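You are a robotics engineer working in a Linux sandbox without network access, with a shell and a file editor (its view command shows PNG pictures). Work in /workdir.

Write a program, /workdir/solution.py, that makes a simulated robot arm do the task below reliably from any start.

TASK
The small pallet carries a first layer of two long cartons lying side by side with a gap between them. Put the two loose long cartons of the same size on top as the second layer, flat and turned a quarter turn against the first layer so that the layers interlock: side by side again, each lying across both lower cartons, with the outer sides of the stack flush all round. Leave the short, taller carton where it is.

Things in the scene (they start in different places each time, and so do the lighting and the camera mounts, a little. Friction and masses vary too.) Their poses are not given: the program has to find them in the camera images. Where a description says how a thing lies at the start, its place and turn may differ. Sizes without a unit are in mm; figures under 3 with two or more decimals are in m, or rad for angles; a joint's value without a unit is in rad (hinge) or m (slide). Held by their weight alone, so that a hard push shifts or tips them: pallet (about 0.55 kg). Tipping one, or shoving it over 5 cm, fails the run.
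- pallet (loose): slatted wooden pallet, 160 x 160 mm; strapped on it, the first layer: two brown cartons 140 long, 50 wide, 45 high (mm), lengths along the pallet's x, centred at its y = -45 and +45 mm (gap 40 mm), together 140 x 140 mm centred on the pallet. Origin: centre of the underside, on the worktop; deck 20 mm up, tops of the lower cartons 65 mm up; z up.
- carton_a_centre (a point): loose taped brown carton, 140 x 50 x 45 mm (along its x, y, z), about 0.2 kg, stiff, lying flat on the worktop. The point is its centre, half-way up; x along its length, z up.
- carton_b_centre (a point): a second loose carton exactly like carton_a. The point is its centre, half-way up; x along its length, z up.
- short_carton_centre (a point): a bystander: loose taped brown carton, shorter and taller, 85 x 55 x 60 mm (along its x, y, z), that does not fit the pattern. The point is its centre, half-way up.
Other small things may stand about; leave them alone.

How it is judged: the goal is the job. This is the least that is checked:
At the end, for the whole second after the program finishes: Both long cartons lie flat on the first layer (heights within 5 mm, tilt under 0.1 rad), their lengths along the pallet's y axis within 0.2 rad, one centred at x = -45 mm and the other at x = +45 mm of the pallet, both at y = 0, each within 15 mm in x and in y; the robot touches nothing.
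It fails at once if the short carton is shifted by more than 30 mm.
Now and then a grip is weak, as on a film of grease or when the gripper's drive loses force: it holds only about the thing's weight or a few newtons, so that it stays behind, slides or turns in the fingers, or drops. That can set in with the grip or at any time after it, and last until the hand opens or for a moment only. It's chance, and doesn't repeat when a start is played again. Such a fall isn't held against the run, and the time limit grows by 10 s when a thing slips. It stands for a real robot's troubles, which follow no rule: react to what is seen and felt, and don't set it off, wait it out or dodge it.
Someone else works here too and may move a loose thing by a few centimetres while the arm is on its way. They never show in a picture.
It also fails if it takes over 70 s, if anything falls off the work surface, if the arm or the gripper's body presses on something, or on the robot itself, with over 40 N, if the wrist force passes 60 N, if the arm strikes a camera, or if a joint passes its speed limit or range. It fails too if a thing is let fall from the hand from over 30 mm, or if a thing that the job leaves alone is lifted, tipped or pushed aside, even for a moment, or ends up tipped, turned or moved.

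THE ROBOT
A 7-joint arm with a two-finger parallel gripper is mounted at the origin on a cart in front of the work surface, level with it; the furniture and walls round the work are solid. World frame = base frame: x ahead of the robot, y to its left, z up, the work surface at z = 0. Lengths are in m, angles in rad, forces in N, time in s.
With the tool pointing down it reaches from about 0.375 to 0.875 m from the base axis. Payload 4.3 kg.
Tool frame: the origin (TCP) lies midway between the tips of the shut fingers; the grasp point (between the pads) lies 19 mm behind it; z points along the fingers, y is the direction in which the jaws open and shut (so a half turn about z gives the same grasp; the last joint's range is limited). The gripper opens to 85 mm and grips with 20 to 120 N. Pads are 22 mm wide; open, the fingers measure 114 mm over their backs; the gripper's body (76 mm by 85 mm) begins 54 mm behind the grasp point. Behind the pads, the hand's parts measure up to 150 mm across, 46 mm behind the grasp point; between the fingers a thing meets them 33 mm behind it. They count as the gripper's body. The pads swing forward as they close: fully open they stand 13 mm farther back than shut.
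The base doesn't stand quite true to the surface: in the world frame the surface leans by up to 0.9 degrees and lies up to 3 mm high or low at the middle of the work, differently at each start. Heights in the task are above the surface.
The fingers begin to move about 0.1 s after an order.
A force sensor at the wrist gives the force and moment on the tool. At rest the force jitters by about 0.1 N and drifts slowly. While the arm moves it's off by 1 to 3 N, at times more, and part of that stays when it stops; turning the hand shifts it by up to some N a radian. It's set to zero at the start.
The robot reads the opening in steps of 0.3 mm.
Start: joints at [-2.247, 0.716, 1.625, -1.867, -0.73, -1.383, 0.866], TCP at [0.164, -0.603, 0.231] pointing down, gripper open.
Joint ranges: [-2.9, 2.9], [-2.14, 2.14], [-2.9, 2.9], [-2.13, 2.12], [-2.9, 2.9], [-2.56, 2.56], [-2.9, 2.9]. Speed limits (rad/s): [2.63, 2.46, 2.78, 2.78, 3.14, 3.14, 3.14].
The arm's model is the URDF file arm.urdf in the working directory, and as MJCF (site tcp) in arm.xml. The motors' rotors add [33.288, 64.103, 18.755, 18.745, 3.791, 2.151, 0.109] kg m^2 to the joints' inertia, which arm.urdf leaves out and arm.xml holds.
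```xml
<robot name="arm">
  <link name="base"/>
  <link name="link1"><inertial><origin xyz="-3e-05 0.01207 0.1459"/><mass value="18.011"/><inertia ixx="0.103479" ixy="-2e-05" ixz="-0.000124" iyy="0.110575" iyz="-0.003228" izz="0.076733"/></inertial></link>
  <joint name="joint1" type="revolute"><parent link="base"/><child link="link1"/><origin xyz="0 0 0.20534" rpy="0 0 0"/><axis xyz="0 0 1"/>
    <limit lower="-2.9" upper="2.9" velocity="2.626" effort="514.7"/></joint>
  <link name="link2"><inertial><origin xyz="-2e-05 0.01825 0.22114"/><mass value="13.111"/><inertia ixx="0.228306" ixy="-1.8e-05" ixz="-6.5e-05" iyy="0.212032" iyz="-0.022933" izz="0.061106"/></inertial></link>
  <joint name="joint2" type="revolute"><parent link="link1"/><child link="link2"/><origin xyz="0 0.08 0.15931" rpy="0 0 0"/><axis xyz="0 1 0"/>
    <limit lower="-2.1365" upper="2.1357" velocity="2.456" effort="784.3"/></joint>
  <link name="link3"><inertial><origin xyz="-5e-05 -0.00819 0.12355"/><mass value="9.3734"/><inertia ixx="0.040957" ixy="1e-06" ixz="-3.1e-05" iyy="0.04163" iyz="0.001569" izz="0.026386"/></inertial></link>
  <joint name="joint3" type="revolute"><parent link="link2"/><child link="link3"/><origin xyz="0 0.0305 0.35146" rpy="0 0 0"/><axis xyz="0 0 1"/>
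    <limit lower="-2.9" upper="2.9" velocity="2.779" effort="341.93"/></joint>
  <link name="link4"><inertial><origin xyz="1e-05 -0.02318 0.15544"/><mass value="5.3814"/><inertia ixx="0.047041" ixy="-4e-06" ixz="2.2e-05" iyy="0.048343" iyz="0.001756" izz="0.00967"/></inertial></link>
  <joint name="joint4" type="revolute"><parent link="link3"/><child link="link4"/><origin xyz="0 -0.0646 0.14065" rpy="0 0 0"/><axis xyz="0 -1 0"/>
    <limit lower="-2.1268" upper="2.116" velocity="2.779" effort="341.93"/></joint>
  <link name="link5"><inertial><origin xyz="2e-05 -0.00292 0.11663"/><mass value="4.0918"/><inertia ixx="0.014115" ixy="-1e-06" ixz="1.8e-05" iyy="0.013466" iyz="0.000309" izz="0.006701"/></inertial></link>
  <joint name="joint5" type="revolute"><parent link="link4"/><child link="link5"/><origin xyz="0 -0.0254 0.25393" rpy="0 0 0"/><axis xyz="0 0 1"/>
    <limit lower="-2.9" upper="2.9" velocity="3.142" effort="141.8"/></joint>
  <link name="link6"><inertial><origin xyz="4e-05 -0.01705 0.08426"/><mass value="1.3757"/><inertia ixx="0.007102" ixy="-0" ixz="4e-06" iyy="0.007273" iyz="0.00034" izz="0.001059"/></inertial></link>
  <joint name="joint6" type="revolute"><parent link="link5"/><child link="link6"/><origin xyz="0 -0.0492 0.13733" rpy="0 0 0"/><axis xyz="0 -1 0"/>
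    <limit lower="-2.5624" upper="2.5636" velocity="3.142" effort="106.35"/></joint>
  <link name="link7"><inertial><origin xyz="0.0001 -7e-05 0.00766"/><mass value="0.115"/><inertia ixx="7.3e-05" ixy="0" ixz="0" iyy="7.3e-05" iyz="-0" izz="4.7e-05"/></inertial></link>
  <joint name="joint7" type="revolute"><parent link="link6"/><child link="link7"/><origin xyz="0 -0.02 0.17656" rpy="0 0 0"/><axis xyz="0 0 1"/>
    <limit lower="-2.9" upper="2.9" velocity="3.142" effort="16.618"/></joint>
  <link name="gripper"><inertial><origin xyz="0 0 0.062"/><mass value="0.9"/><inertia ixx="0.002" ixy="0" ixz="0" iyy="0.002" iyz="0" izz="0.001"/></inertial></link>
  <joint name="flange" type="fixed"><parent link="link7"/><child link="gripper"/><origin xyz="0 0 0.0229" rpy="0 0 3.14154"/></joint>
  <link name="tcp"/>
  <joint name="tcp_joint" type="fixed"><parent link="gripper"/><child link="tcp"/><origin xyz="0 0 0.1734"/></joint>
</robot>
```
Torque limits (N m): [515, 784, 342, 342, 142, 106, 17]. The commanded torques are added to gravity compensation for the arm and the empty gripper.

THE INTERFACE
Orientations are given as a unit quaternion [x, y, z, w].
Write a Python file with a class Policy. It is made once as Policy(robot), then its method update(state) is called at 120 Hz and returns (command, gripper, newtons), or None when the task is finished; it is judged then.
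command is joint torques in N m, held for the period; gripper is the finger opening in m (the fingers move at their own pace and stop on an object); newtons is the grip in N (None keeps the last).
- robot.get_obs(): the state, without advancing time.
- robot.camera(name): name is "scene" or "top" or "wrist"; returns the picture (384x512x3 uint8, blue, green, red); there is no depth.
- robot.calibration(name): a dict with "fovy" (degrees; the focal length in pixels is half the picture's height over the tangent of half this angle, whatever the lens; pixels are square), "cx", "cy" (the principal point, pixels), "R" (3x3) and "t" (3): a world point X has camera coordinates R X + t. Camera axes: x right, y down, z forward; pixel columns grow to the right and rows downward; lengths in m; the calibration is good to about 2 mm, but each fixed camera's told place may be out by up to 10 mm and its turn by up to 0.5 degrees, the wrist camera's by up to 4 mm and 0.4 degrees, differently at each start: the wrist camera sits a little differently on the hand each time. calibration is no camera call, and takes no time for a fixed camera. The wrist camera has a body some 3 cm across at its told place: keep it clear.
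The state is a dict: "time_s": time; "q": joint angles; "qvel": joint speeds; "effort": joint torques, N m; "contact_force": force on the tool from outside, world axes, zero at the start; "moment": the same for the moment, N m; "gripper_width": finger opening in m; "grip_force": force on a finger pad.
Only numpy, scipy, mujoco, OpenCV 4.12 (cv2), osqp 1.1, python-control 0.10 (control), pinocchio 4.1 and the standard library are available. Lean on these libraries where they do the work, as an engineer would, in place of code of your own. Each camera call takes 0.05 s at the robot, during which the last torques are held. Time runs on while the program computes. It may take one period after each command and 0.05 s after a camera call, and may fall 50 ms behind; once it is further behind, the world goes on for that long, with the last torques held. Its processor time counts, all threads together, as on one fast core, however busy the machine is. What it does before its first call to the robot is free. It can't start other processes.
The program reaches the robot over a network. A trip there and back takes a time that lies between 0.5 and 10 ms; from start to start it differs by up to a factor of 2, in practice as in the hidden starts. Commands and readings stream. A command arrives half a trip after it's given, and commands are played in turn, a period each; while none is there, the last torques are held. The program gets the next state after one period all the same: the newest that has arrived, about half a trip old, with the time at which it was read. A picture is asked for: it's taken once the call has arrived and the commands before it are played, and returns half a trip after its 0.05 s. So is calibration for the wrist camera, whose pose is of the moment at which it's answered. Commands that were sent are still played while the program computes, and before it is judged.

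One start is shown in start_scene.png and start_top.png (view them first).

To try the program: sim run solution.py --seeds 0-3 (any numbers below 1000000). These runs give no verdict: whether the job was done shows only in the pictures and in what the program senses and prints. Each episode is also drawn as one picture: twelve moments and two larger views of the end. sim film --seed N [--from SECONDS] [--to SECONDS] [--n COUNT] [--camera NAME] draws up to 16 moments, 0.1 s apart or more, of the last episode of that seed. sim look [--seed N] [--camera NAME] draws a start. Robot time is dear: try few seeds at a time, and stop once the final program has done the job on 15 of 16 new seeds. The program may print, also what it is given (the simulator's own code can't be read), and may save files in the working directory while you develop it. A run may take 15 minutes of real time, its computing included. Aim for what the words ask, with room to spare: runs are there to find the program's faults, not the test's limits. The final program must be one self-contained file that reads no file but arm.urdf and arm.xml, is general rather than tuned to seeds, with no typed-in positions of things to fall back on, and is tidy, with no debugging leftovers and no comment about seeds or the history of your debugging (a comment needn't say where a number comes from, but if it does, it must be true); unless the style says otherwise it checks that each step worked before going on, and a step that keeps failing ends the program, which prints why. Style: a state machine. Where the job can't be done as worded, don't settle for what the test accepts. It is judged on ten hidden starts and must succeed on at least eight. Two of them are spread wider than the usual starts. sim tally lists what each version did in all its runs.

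View /workdir/start_scene.png

View /workdir/start_top.png

```bash
cd /workdir; ls -la; cat arm.xml; sim --help; sim run --help; sim look --help; sim film --help; nproc; python -V
```

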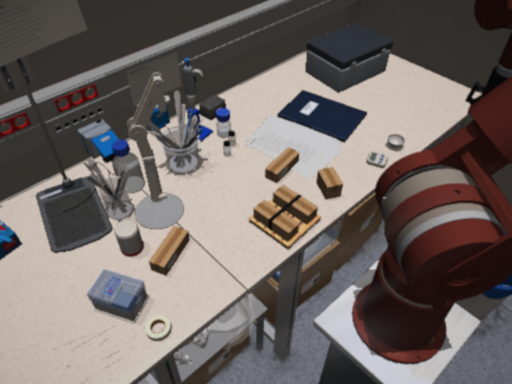

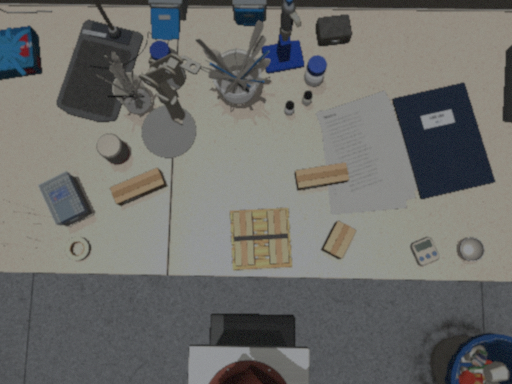

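```text
total 564
drwxr-xr-x  3 agent agent   4096 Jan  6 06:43 .
drwxr-xr-x 23 root  root    4096 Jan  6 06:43 ..
-rw-r--r--  1 agent agent   3497 Jan  1  1970 arm.urdf
-rw-r--r--  1 agent agent   2430 Jan  1  1970 arm.xml
drwxr-xr-x  2 agent agent   4096 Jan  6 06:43 pics
-rw-r--r--  1 agent agent 258944 Jan  1  1970 start_scene.png
-rw-r--r--  1 agent agent 291747 Jan  1  1970 start_top.png
<mujoco model="arm">
  <compiler angle="radian" eulerseq="XYZ"/>
  <worldbody>
    <body name="link1" pos="0 0 0.20534" euler="0 0 0">
      <joint name="joint1" axis="0 0 1" range="-2.9 2.9" armature="33.3"/>
      <inertial pos="-3e-05 0.01207 0.1459" mass="18.011" fullinertia="0.103479 0.110575 0.076733 -2e-05 -0.000124 -0.003228"/>
      <body name="link2" pos="0 0.08 0.15931" euler="0 0 0">
        <joint name="joint2" axis="0 1 0" range="-2.1365 2.1357" armature="64.1"/>
        <inertial pos="-2e-05 0.01825 0.22114" mass="13.111" fullinertia="0.228306 0.212032 0.061106 -1.8e-05 -6.5e-05 -0.022933"/>
        <body name="link3" pos="0 0.0305 0.35146" euler="0 0 0">
          <joint name="joint3" axis="0 0 1" range="-2.9 2.9" armature="18.8"/>
          <inertial pos="-5e-05 -0.00819 0.12355" mass="9.3734" fullinertia="0.040957 0.04163 0.026386 1e-06 -3.1e-05 0.001569"/>
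          <body name="link4" pos="0 -0.0646 0.14065" euler="0 0 0">
            <joint name="joint4" axis="0 -1 0" range="-2.1268 2.116" armature="18.7"/>
            <inertial pos="1e-05 -0.02318 0.15544" mass="5.3814" fullinertia="0.047041 0.048343 0.00967 -4e-06 2.2e-05 0.001756"/>
            <body name="link5" pos="0 -0.0254 0.25393" euler="0 0 0">
              <joint name="joint5" axis="0 0 1" range="-2.9 2.9" armature="3.79"/>
              <inertial pos="2e-05 -0.00292 0.11663" mass="4.0918" fullinertia="0.014115 0.013466 0.006701 -1e-06 1.8e-05 0.000309"/>
              <body name="link6" pos="0 -0.0492 0.13733" euler="0 0 0">
                <joint name="joint6" axis="0 -1 0" range="-2.5624 2.5636" armature="2.15"/>
                <inertial pos="4e-05 -0.01705 0.08426" mass="1.3757" fullinertia="0.007102 0.007273 0.001059 -0 4e-06 0.00034"/>
                <body name="link7" pos="0 -0.02 0.17656" euler="0 0 0">
                  <joint name="joint7" axis="0 0 1" range="-2.9 2.9" armature="0.109"/>
                  <inertial pos="0.0001 -7e-05 0.00766" mass="0.115" fullinertia="7.3e-05 7.3e-05 4.7e-05 0 0 -0"/>
                  <body name="gripper" pos="0 0 0.0229" euler="0 0 3.14154">
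                    <inertial pos="0 0 0.062" mass="0.9" diaginertia="0.002 0.002 0.001"/>
                    <site name="tcp" pos="0 0 0.1734"/>
                  </body>
                </body>
              </body>
            </body>
          </body>
        </body>
      </body>
    </body>
  </worldbody>
</mujoco>usage: sim [-h] {run,look,film,tally} ...

positional arguments:
  {run,look,film,tally}

options:
  -h, --help            show this help message and exit
usage: sim run [-h] [--seeds SEEDS] [--film] program

positional arguments:
  program

options:
  -h, --help     show this help message and exit
  --seeds SEEDS
  --film
usage: sim look [-h] [--seed SEED] [--camera CAMERA]

options:
  -h, --help       show this help message and exit
  --seed SEED
  --camera CAMERA
usage: sim film [-h] [--seed SEED] [--from START] [--to STOP] [--n N]
                [--camera CAMERA]

options:
  -h, --help       show this help message and exit
  --seed SEED
  --from START
  --to STOP
  --n N
  --camera CAMERA
4
Python 3.13.15
```

```bash
cd /workdir; for s in 0 1 2 3 4 5 6 7 8 9 10 11; do sim look --seed $s --camera top; done; sim look --seed 0; sim look --seed 0 --camera wrist; ls pics; sim tally
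```

```text
picture: /workdir/pics/look_1.png
picture: /workdir/pics/look_2.png
picture: /workdir/pics/look_3.png
picture: /workdir/pics/look_4.png
picture: /workdir/pics/look_5.png
picture: /workdir/pics/look_6.png
picture: /workdir/pics/look_7.png
picture: /workdir/pics/look_8.png
picture: /workdir/pics/look_9.png
picture: /workdir/pics/look_10.png
picture: /workdir/pics/look_11.png
picture: /workdir/pics/look_12.png
picture: /workdir/pics/look_13.png
picture: /workdir/pics/look_14.png
look_1.png
look_10.png
look_11.png
look_12.png
look_13.png
look_14.png
look_2.png
look_3.png
look_4.png
look_5.png
look_6.png
look_7.png
look_8.png
look_9.png
no runs yet
```

```bash
cd /workdir; python -c "
import cv2,numpy as np
I=[cv2.imread(f'pics/look_{i}.png') for i in range(1,15)]
print([i.shape for i in I])
cv2.imwrite('/tmp/m.png',np.vstack([np.hstack(I[k:k+3]) for k in (0,3,6,9)]))
cv2.imwrite('/tmp/m2.png',np.hstack(I[12:14]))
"
```

View /tmp/m.png

View /tmp/m2.png

```text
[(384, 512, 3), (384, 512, 3), (384, 512, 3), (384, 512, 3), (384, 512, 3), (384, 512, 3), (384, 512, 3), (384, 512, 3), (384, 512, 3), (384, 512, 3), (384, 512, 3), (384, 512, 3), (384, 512, 3), (384, 512, 3)]
```

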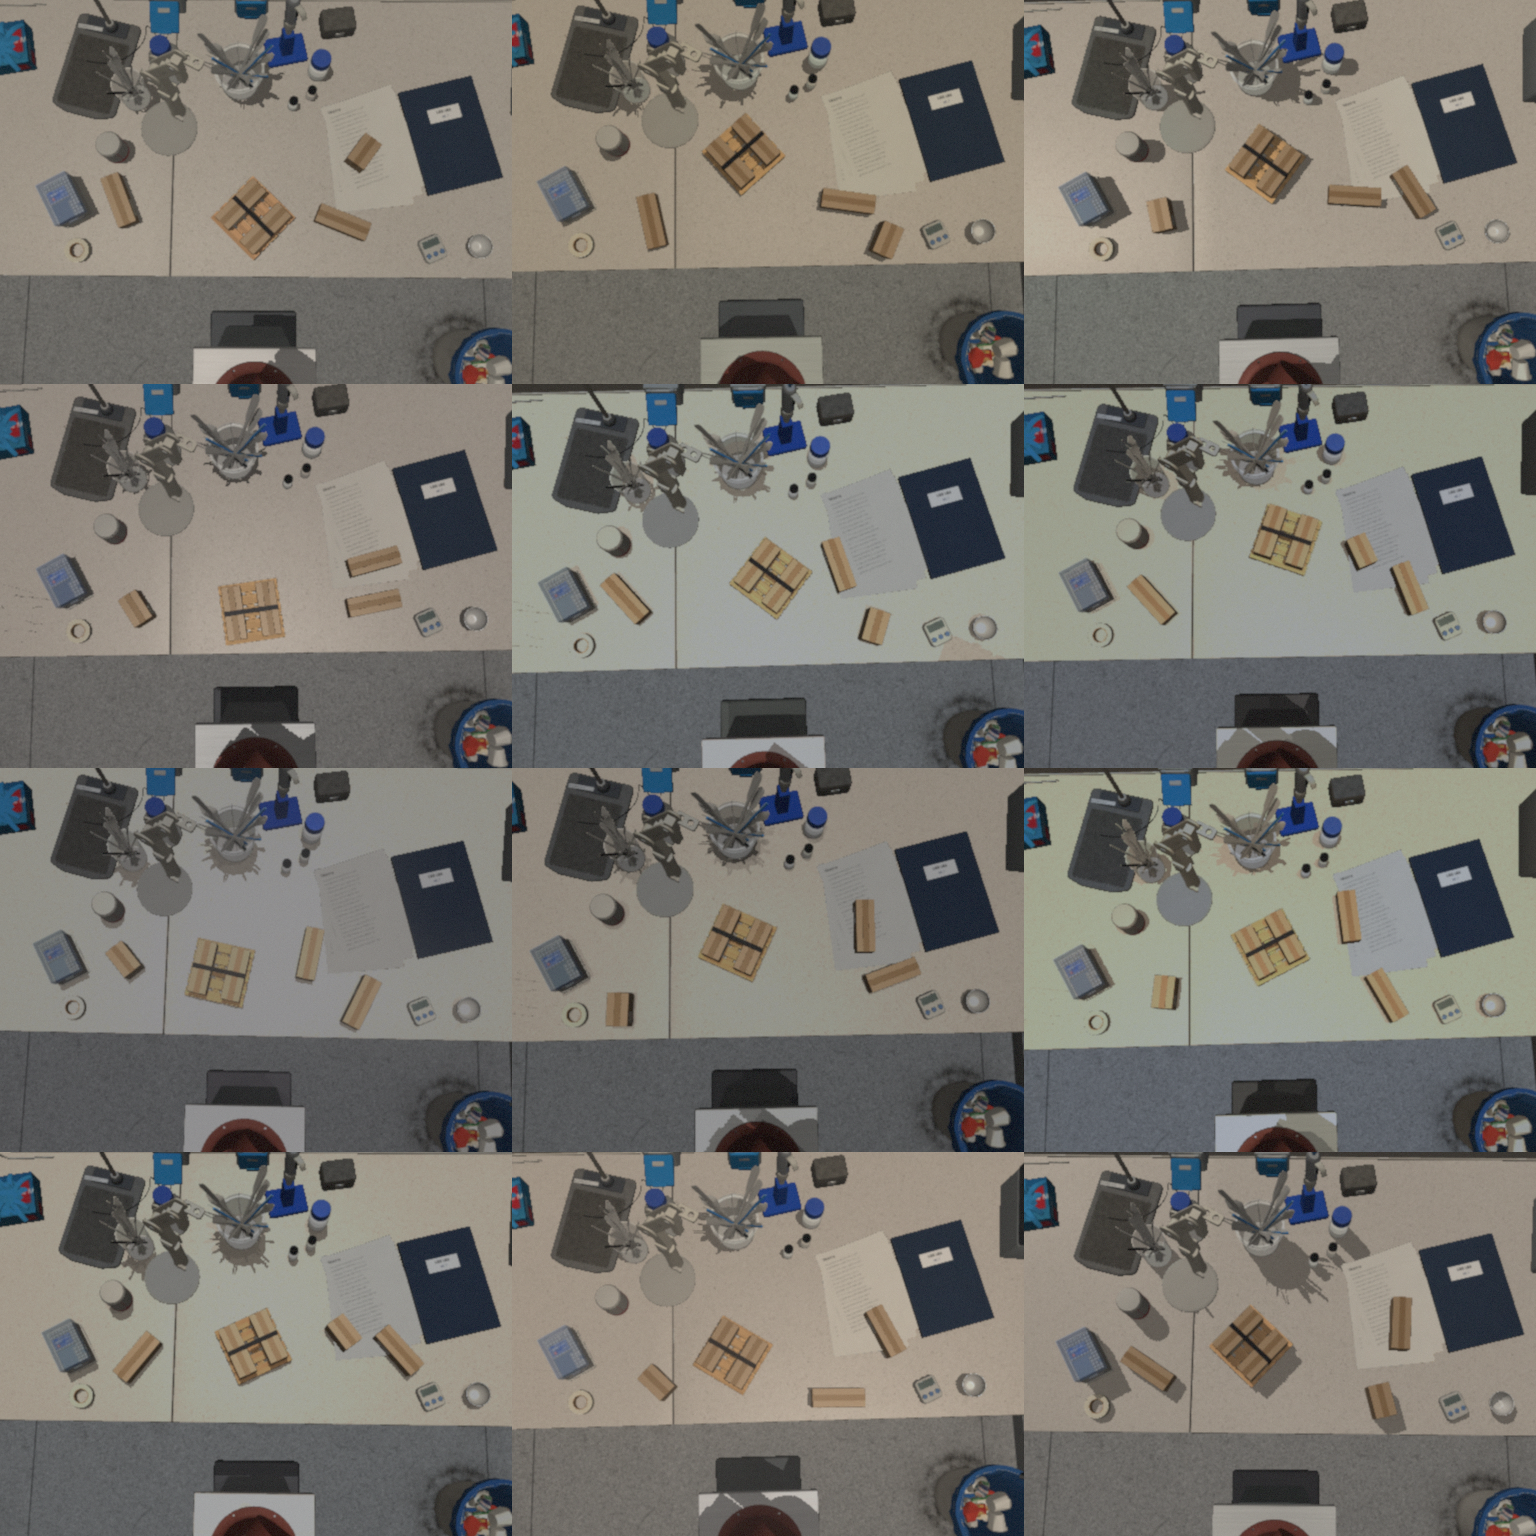

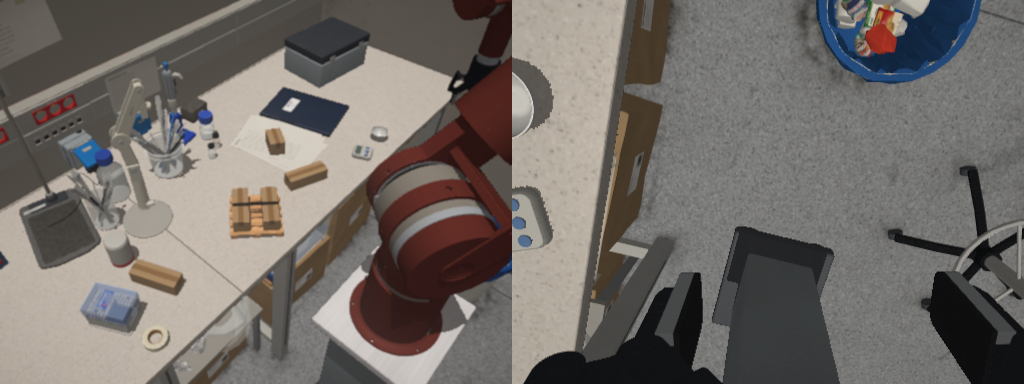

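```bash
cd /workdir; mkdir -p dev; cat > dev/probe.py <<'E'
import numpy as np, pickle, cv2, time
class Policy:
    def __init__(s, robot):
        s.r=robot
        o=robot.get_obs(); print(o)
        d={'obs':o}
        for n in ('top','scene','wrist'):
            d[n]=(robot.camera(n),robot.calibration(n)); print(n,d[n][1], robot.get_obs()['time_s'])
        pickle.dump(d,open('/workdir/dev/probe.pkl','wb'))
        s.n=0
    def update(s,st):
        s.n+=1
        if s.n<5: print(st)
        if s.n>10: return None
        return np.zeros(7),0.085,None
E
sim run dev/probe.py --seeds 0; ls dev pics
python - <<'E'
import pickle,numpy as np,mujoco
np.set_printoptions(precision=4,suppress=True)
d=pickle.load(open('dev/probe.pkl','rb'))
m=mujoco.MjModel.from_xml_path('arm.xml');D=mujoco.MjData(m);D.qpos[:]=d['obs']['q'];mujoco.mj_forward(m,D)
p=D.site_xpos[0];R=D.site_xmat[0].reshape(3,3);print(p,R,D.xpos)
for n in ('top','scene','wrist'):
    c=d[n][1];Rc=np.array(c['R']);pc=-Rc.T@c['t'];print(n,pc,Rc.T)
print(R.T@(pc-p),R.T@Rc.T)
E
```

```text
seed 0: ran (1.53 s)
  peaks (forces smoothed over 0.04 s; joint_speed as a share of its limit): {'wrist_N': 0.03, 'joint_speed': 0.0}
  printed:
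    {'time_s': 0.0, 'q': array([-2.24740237,  0.71620829,  1.62431784, -1.86708368, -0.72986072,
           -1.38330533,  0.86590336]), 'qvel': array([-9.22233475e-04, -3.82320439e-04, -7.60279881e-04, -2.99437552e-05,
            4.33090810e-04,  1.41229150e-03,  1.39628266e-04]), 'effort': array([ 5.90243427e-02, -8.69007811e+01,  2.07619261e+01,  2.39917081e+01,
           -1.69546021e+00,  1.37299692e-02,  8.97168599e-03]), 'contact_force': array([0., 0., 0.]), 'moment': array([-0.00163119, -0.00105512, -0.00245358]), 'grip_force': 0.0, 'gripper_width': 0.08533}
    top {'fovy': 41.71701746096975, 'cx': 252.9581315487726, 'cy': 192.95445342757895, 'R': array([[-2.07161522e-04, -9.99978136e-01, -6.60937556e-03],
           [-9.90848821e-01,  1.09736960e-03, -1.34971881e-01],
           [ 1.34976183e-01,  6.52093100e-03, -9.90827385e-01]]), 't': array([0.00620272, 0.55721379, 1.29489221])} 0.05
    scene {'fovy': 47.407292758812396, 'cx': 252.7731821882853, 'cy': 195.86235858108475, 'R': array([[-0.73357657, -0.67916847, -0.02440498],
           [-0.48932315,  0.55276178, -0.67454968],
           [ 0.47162302, -0.48289191, -0.73782595]]), 't': array([0.36238863, 0.29919048, 1.14876271])} 0.1
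    wrist {'fovy': 52.051101653402206, 'cx': 255.382743932022, 'cy': 193.8040085476145, 'R': array([[-9.64883432e-01, -2.62678420e-01, -9.71816874e-05],
           [-2.50333953e-01,  9.19426913e-01,  3.03293691e-01],
           [-7.95793561e-02,  2.92667385e-01, -9.52897123e-01]]), 't': array([0.01584179, 0.5556362 , 0.5689323 ])} 0.15
    {'time_s': 0.15, 'q': array([-2.24740112,  0.71620594,  1.62431631, -1.86708672, -0.72985857,
           -1.38330092,  0.86589937]), 'qvel': array([ 0.00038247,  0.00039224,  0.00038317,  0.00046196, -0.00052143,
           -0.00013371,  0.00025956]), 'effort': array([ 6.40396641e-02, -8.70366993e+01,  2.07951493e+01,  2.39973884e+01,
           -1.68688014e+00,  3.23545651e-03, -2.36871481e-03]), 'contact_force': array([-0.00957135,  0.05044306, -0.03696302]), 'moment': array([0.00277844, 0.0012789 , 0.00024149]), 'grip_force': 0.0, 'gripper_width': 0.08533}
    {'time_s': 0.1583, 'q': array([-2.24740076,  0.71621108,  1.62431568, -1.86708306, -0.72986215,
           -1.3833005 ,  0.86589988]), 'qvel': array([-8.28915188e-04, -3.14516138e-04, -8.98299926e-04, -4.99086029e-05,
           -1.02790710e-03, -2.96783771e-04,  1.38813367e-04]), 'effort': array([ 6.23685715e-02, -8.70323111e+01,  2.08069594e+01,  2.39866034e+01,
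           -1.69994842e+00,  1.34433265e-02,  8.34926021e-03]), 'contact_force': array([-0.06503101,  0.0567907 , -0.07134035]), 'moment': array([0.00394151, 0.00070078, 0.00176365]), 'grip_force': 0.0, 'gripper_width': 0.08533}
    {'time_s': 0.1667, 'q': array([-2.24740112,  0.71621239,  1.62431362, -1.86708409, -0.72986119,
           -1.38330057,  0.86589948]), 'qvel': array([-6.27855065e-05, -1.10576740e-03, -4.48383683e-04, -5.46002649e-04,
            6.28915301e-05, -2.68818885e-04,  4.44707828e-04]), 'effort': array([ 6.79036015e-02, -8.70409787e+01,  2.07962872e+01,  2.39978876e+01,
           -1.69267725e+00,  1.73746242e-02, -8.42870556e-03]), 'contact_force': array([0.05957851, 0.02194408, 0.01881446]), 'moment': array([-0.00483815,  0.00479246,  0.00389622]), 'grip_force': 0.0, 'gripper_width': 0.08533}
    {'time_s': 0.175, 'q': array([-2.24739932,  0.71621128,  1.62431304, -1.86708325, -0.72985455,
           -1.38330258,  0.86590113]), 'qvel': array([-1.88607338e-04,  8.14067365e-04, -6.68445228e-05, -4.15801164e-04,
            4.76451019e-06,  6.75647851e-05,  7.45697034e-04]), 'effort': array([ 5.93903986e-02, -8.70507247e+01,  2.07992959e+01,  2.39908530e+01,
           -1.70134473e+00,  8.57842174e-03,  1.27875482e-02]), 'contact_force': array([0.01723476, 0.05688235, 0.02898442]), 'moment': array([ 0.00382092, -0.00208681,  0.00034295]), 'grip_force': 0.0, 'gripper_width': 0.08533}
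seed 0 drawn, picture: /workdir/pics/film_1_0.png
1 run
dev:
probe.pkl
probe.py

pics:
film_1_0.png
look_1.png
look_10.png
look_11.png
look_12.png
look_13.png
look_14.png
look_2.png
look_3.png
look_4.png
look_5.png
look_6.png
look_7.png
look_8.png
look_9.png
[ 0.1635 -0.603   0.2309] [[ 0.2617 -0.9651  0.0001]
 [-0.9651 -0.2617  0.0008]
 [-0.0007 -0.0003 -1.    ]] [[ 0.      0.      0.    ]
 [ 0.      0.      0.2053]
 [ 0.0624 -0.0501  0.3647]
 [-0.0583 -0.2491  0.6298]
 [-0.1439 -0.3612  0.6935]
 [ 0.0709 -0.4832  0.6295]
 [ 0.172  -0.5852  0.6038]
 [ 0.1635 -0.6032  0.4272]
 [ 0.1635 -0.6031  0.4043]]
top [ 0.3773 -0.0029  1.3583] [[-0.0002 -0.9908  0.135 ]
 [-1.      0.0011  0.0065]
 [-0.0066 -0.135  -0.9908]]
scene [-0.1295  0.6355  1.0582] [[-0.7336 -0.4893  0.4716]
 [-0.6792  0.5528 -0.4829]
 [-0.0244 -0.6745 -0.7378]]
wrist [ 0.1997 -0.6732  0.3736] [[-0.9649 -0.2503 -0.0796]
 [-0.2627  0.9194  0.2927]
 [-0.0001  0.3033 -0.9529]]
[ 0.0771 -0.0166 -0.1428] [[ 0.001  -0.9531 -0.3026]
 [ 1.      0.0009  0.0005]
 [-0.0002 -0.3026  0.9531]]
```

View /workdir/pics/film_1_0.png

```bash
cd /workdir; python - <<'E'
import pickle,numpy as np,cv2
d=pickle.load(open('dev/probe.pkl','rb'))
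im,c=d['top']
f=192/np.tan(np.radians(c['fovy'])/2);print(f)
# ortho of the top image at z=0
xs=1.15-np.arange(900)*0.001; ys=0.7-np.arange(1400)*0.001
Y,X=np.meshgrid(ys,xs)
P=np.stack([X,Y,0*X],-1)@c['R'].T+c['t']
u=f*P[...,0]/P[...,2]+c['cx'];v=f*P[...,1]/P[...,2]+c['cy']
o=cv2.remap(im,u.astype('f'),v.astype('f'),cv2.INTER_CUBIC)
for x in np.arange(0.3,1.15,0.1): 
    r=int((1.15-x)*1000);cv2.line(o,(0,r),(1400,r),(0,255,0),1);cv2.putText(o,f'{x:.1f}',(0,r),0,0.5,(0,0,255))
for y in np.arange(-0.6,0.7,0.1): 
    r=int((0.7-y)*1000);cv2.line(o,(r,0),(r,900),(0,255,0),1);cv2.putText(o,f'{y:.1f}',(r,890),0,0.5,(0,0,255))
cv2.imwrite('/tmp/o.png',o)
cv2.imwrite('/tmp/s.png',cv2.resize(d['scene'][0],None,fx=3,fy=3,interpolation=cv2.INTER_CUBIC))
E
```

View /tmp/o.png

View /tmp/s.png

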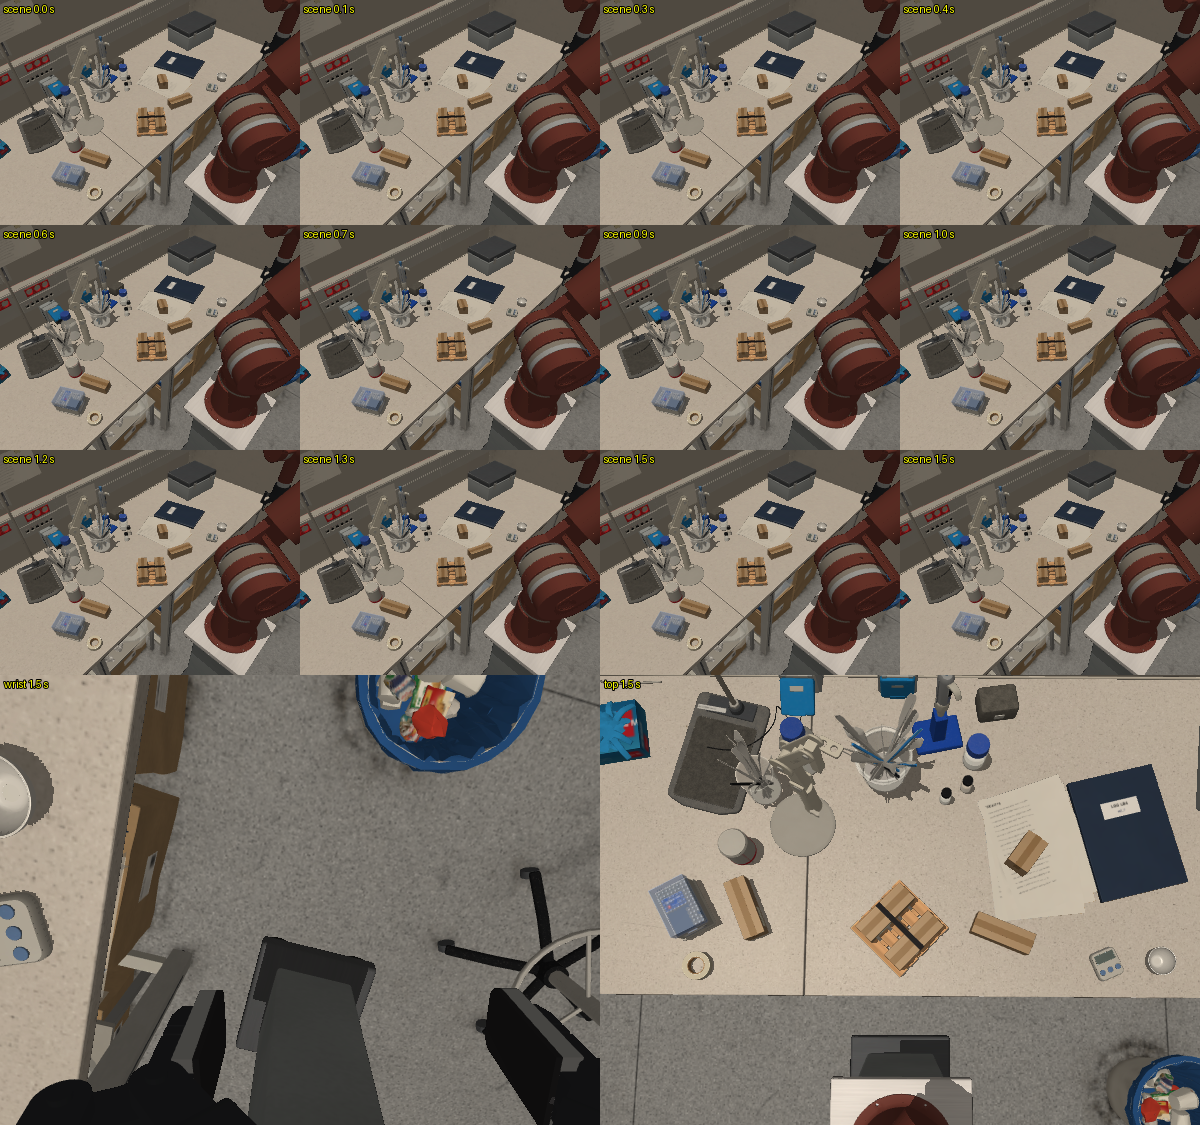

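```text
503.89291256497006
```

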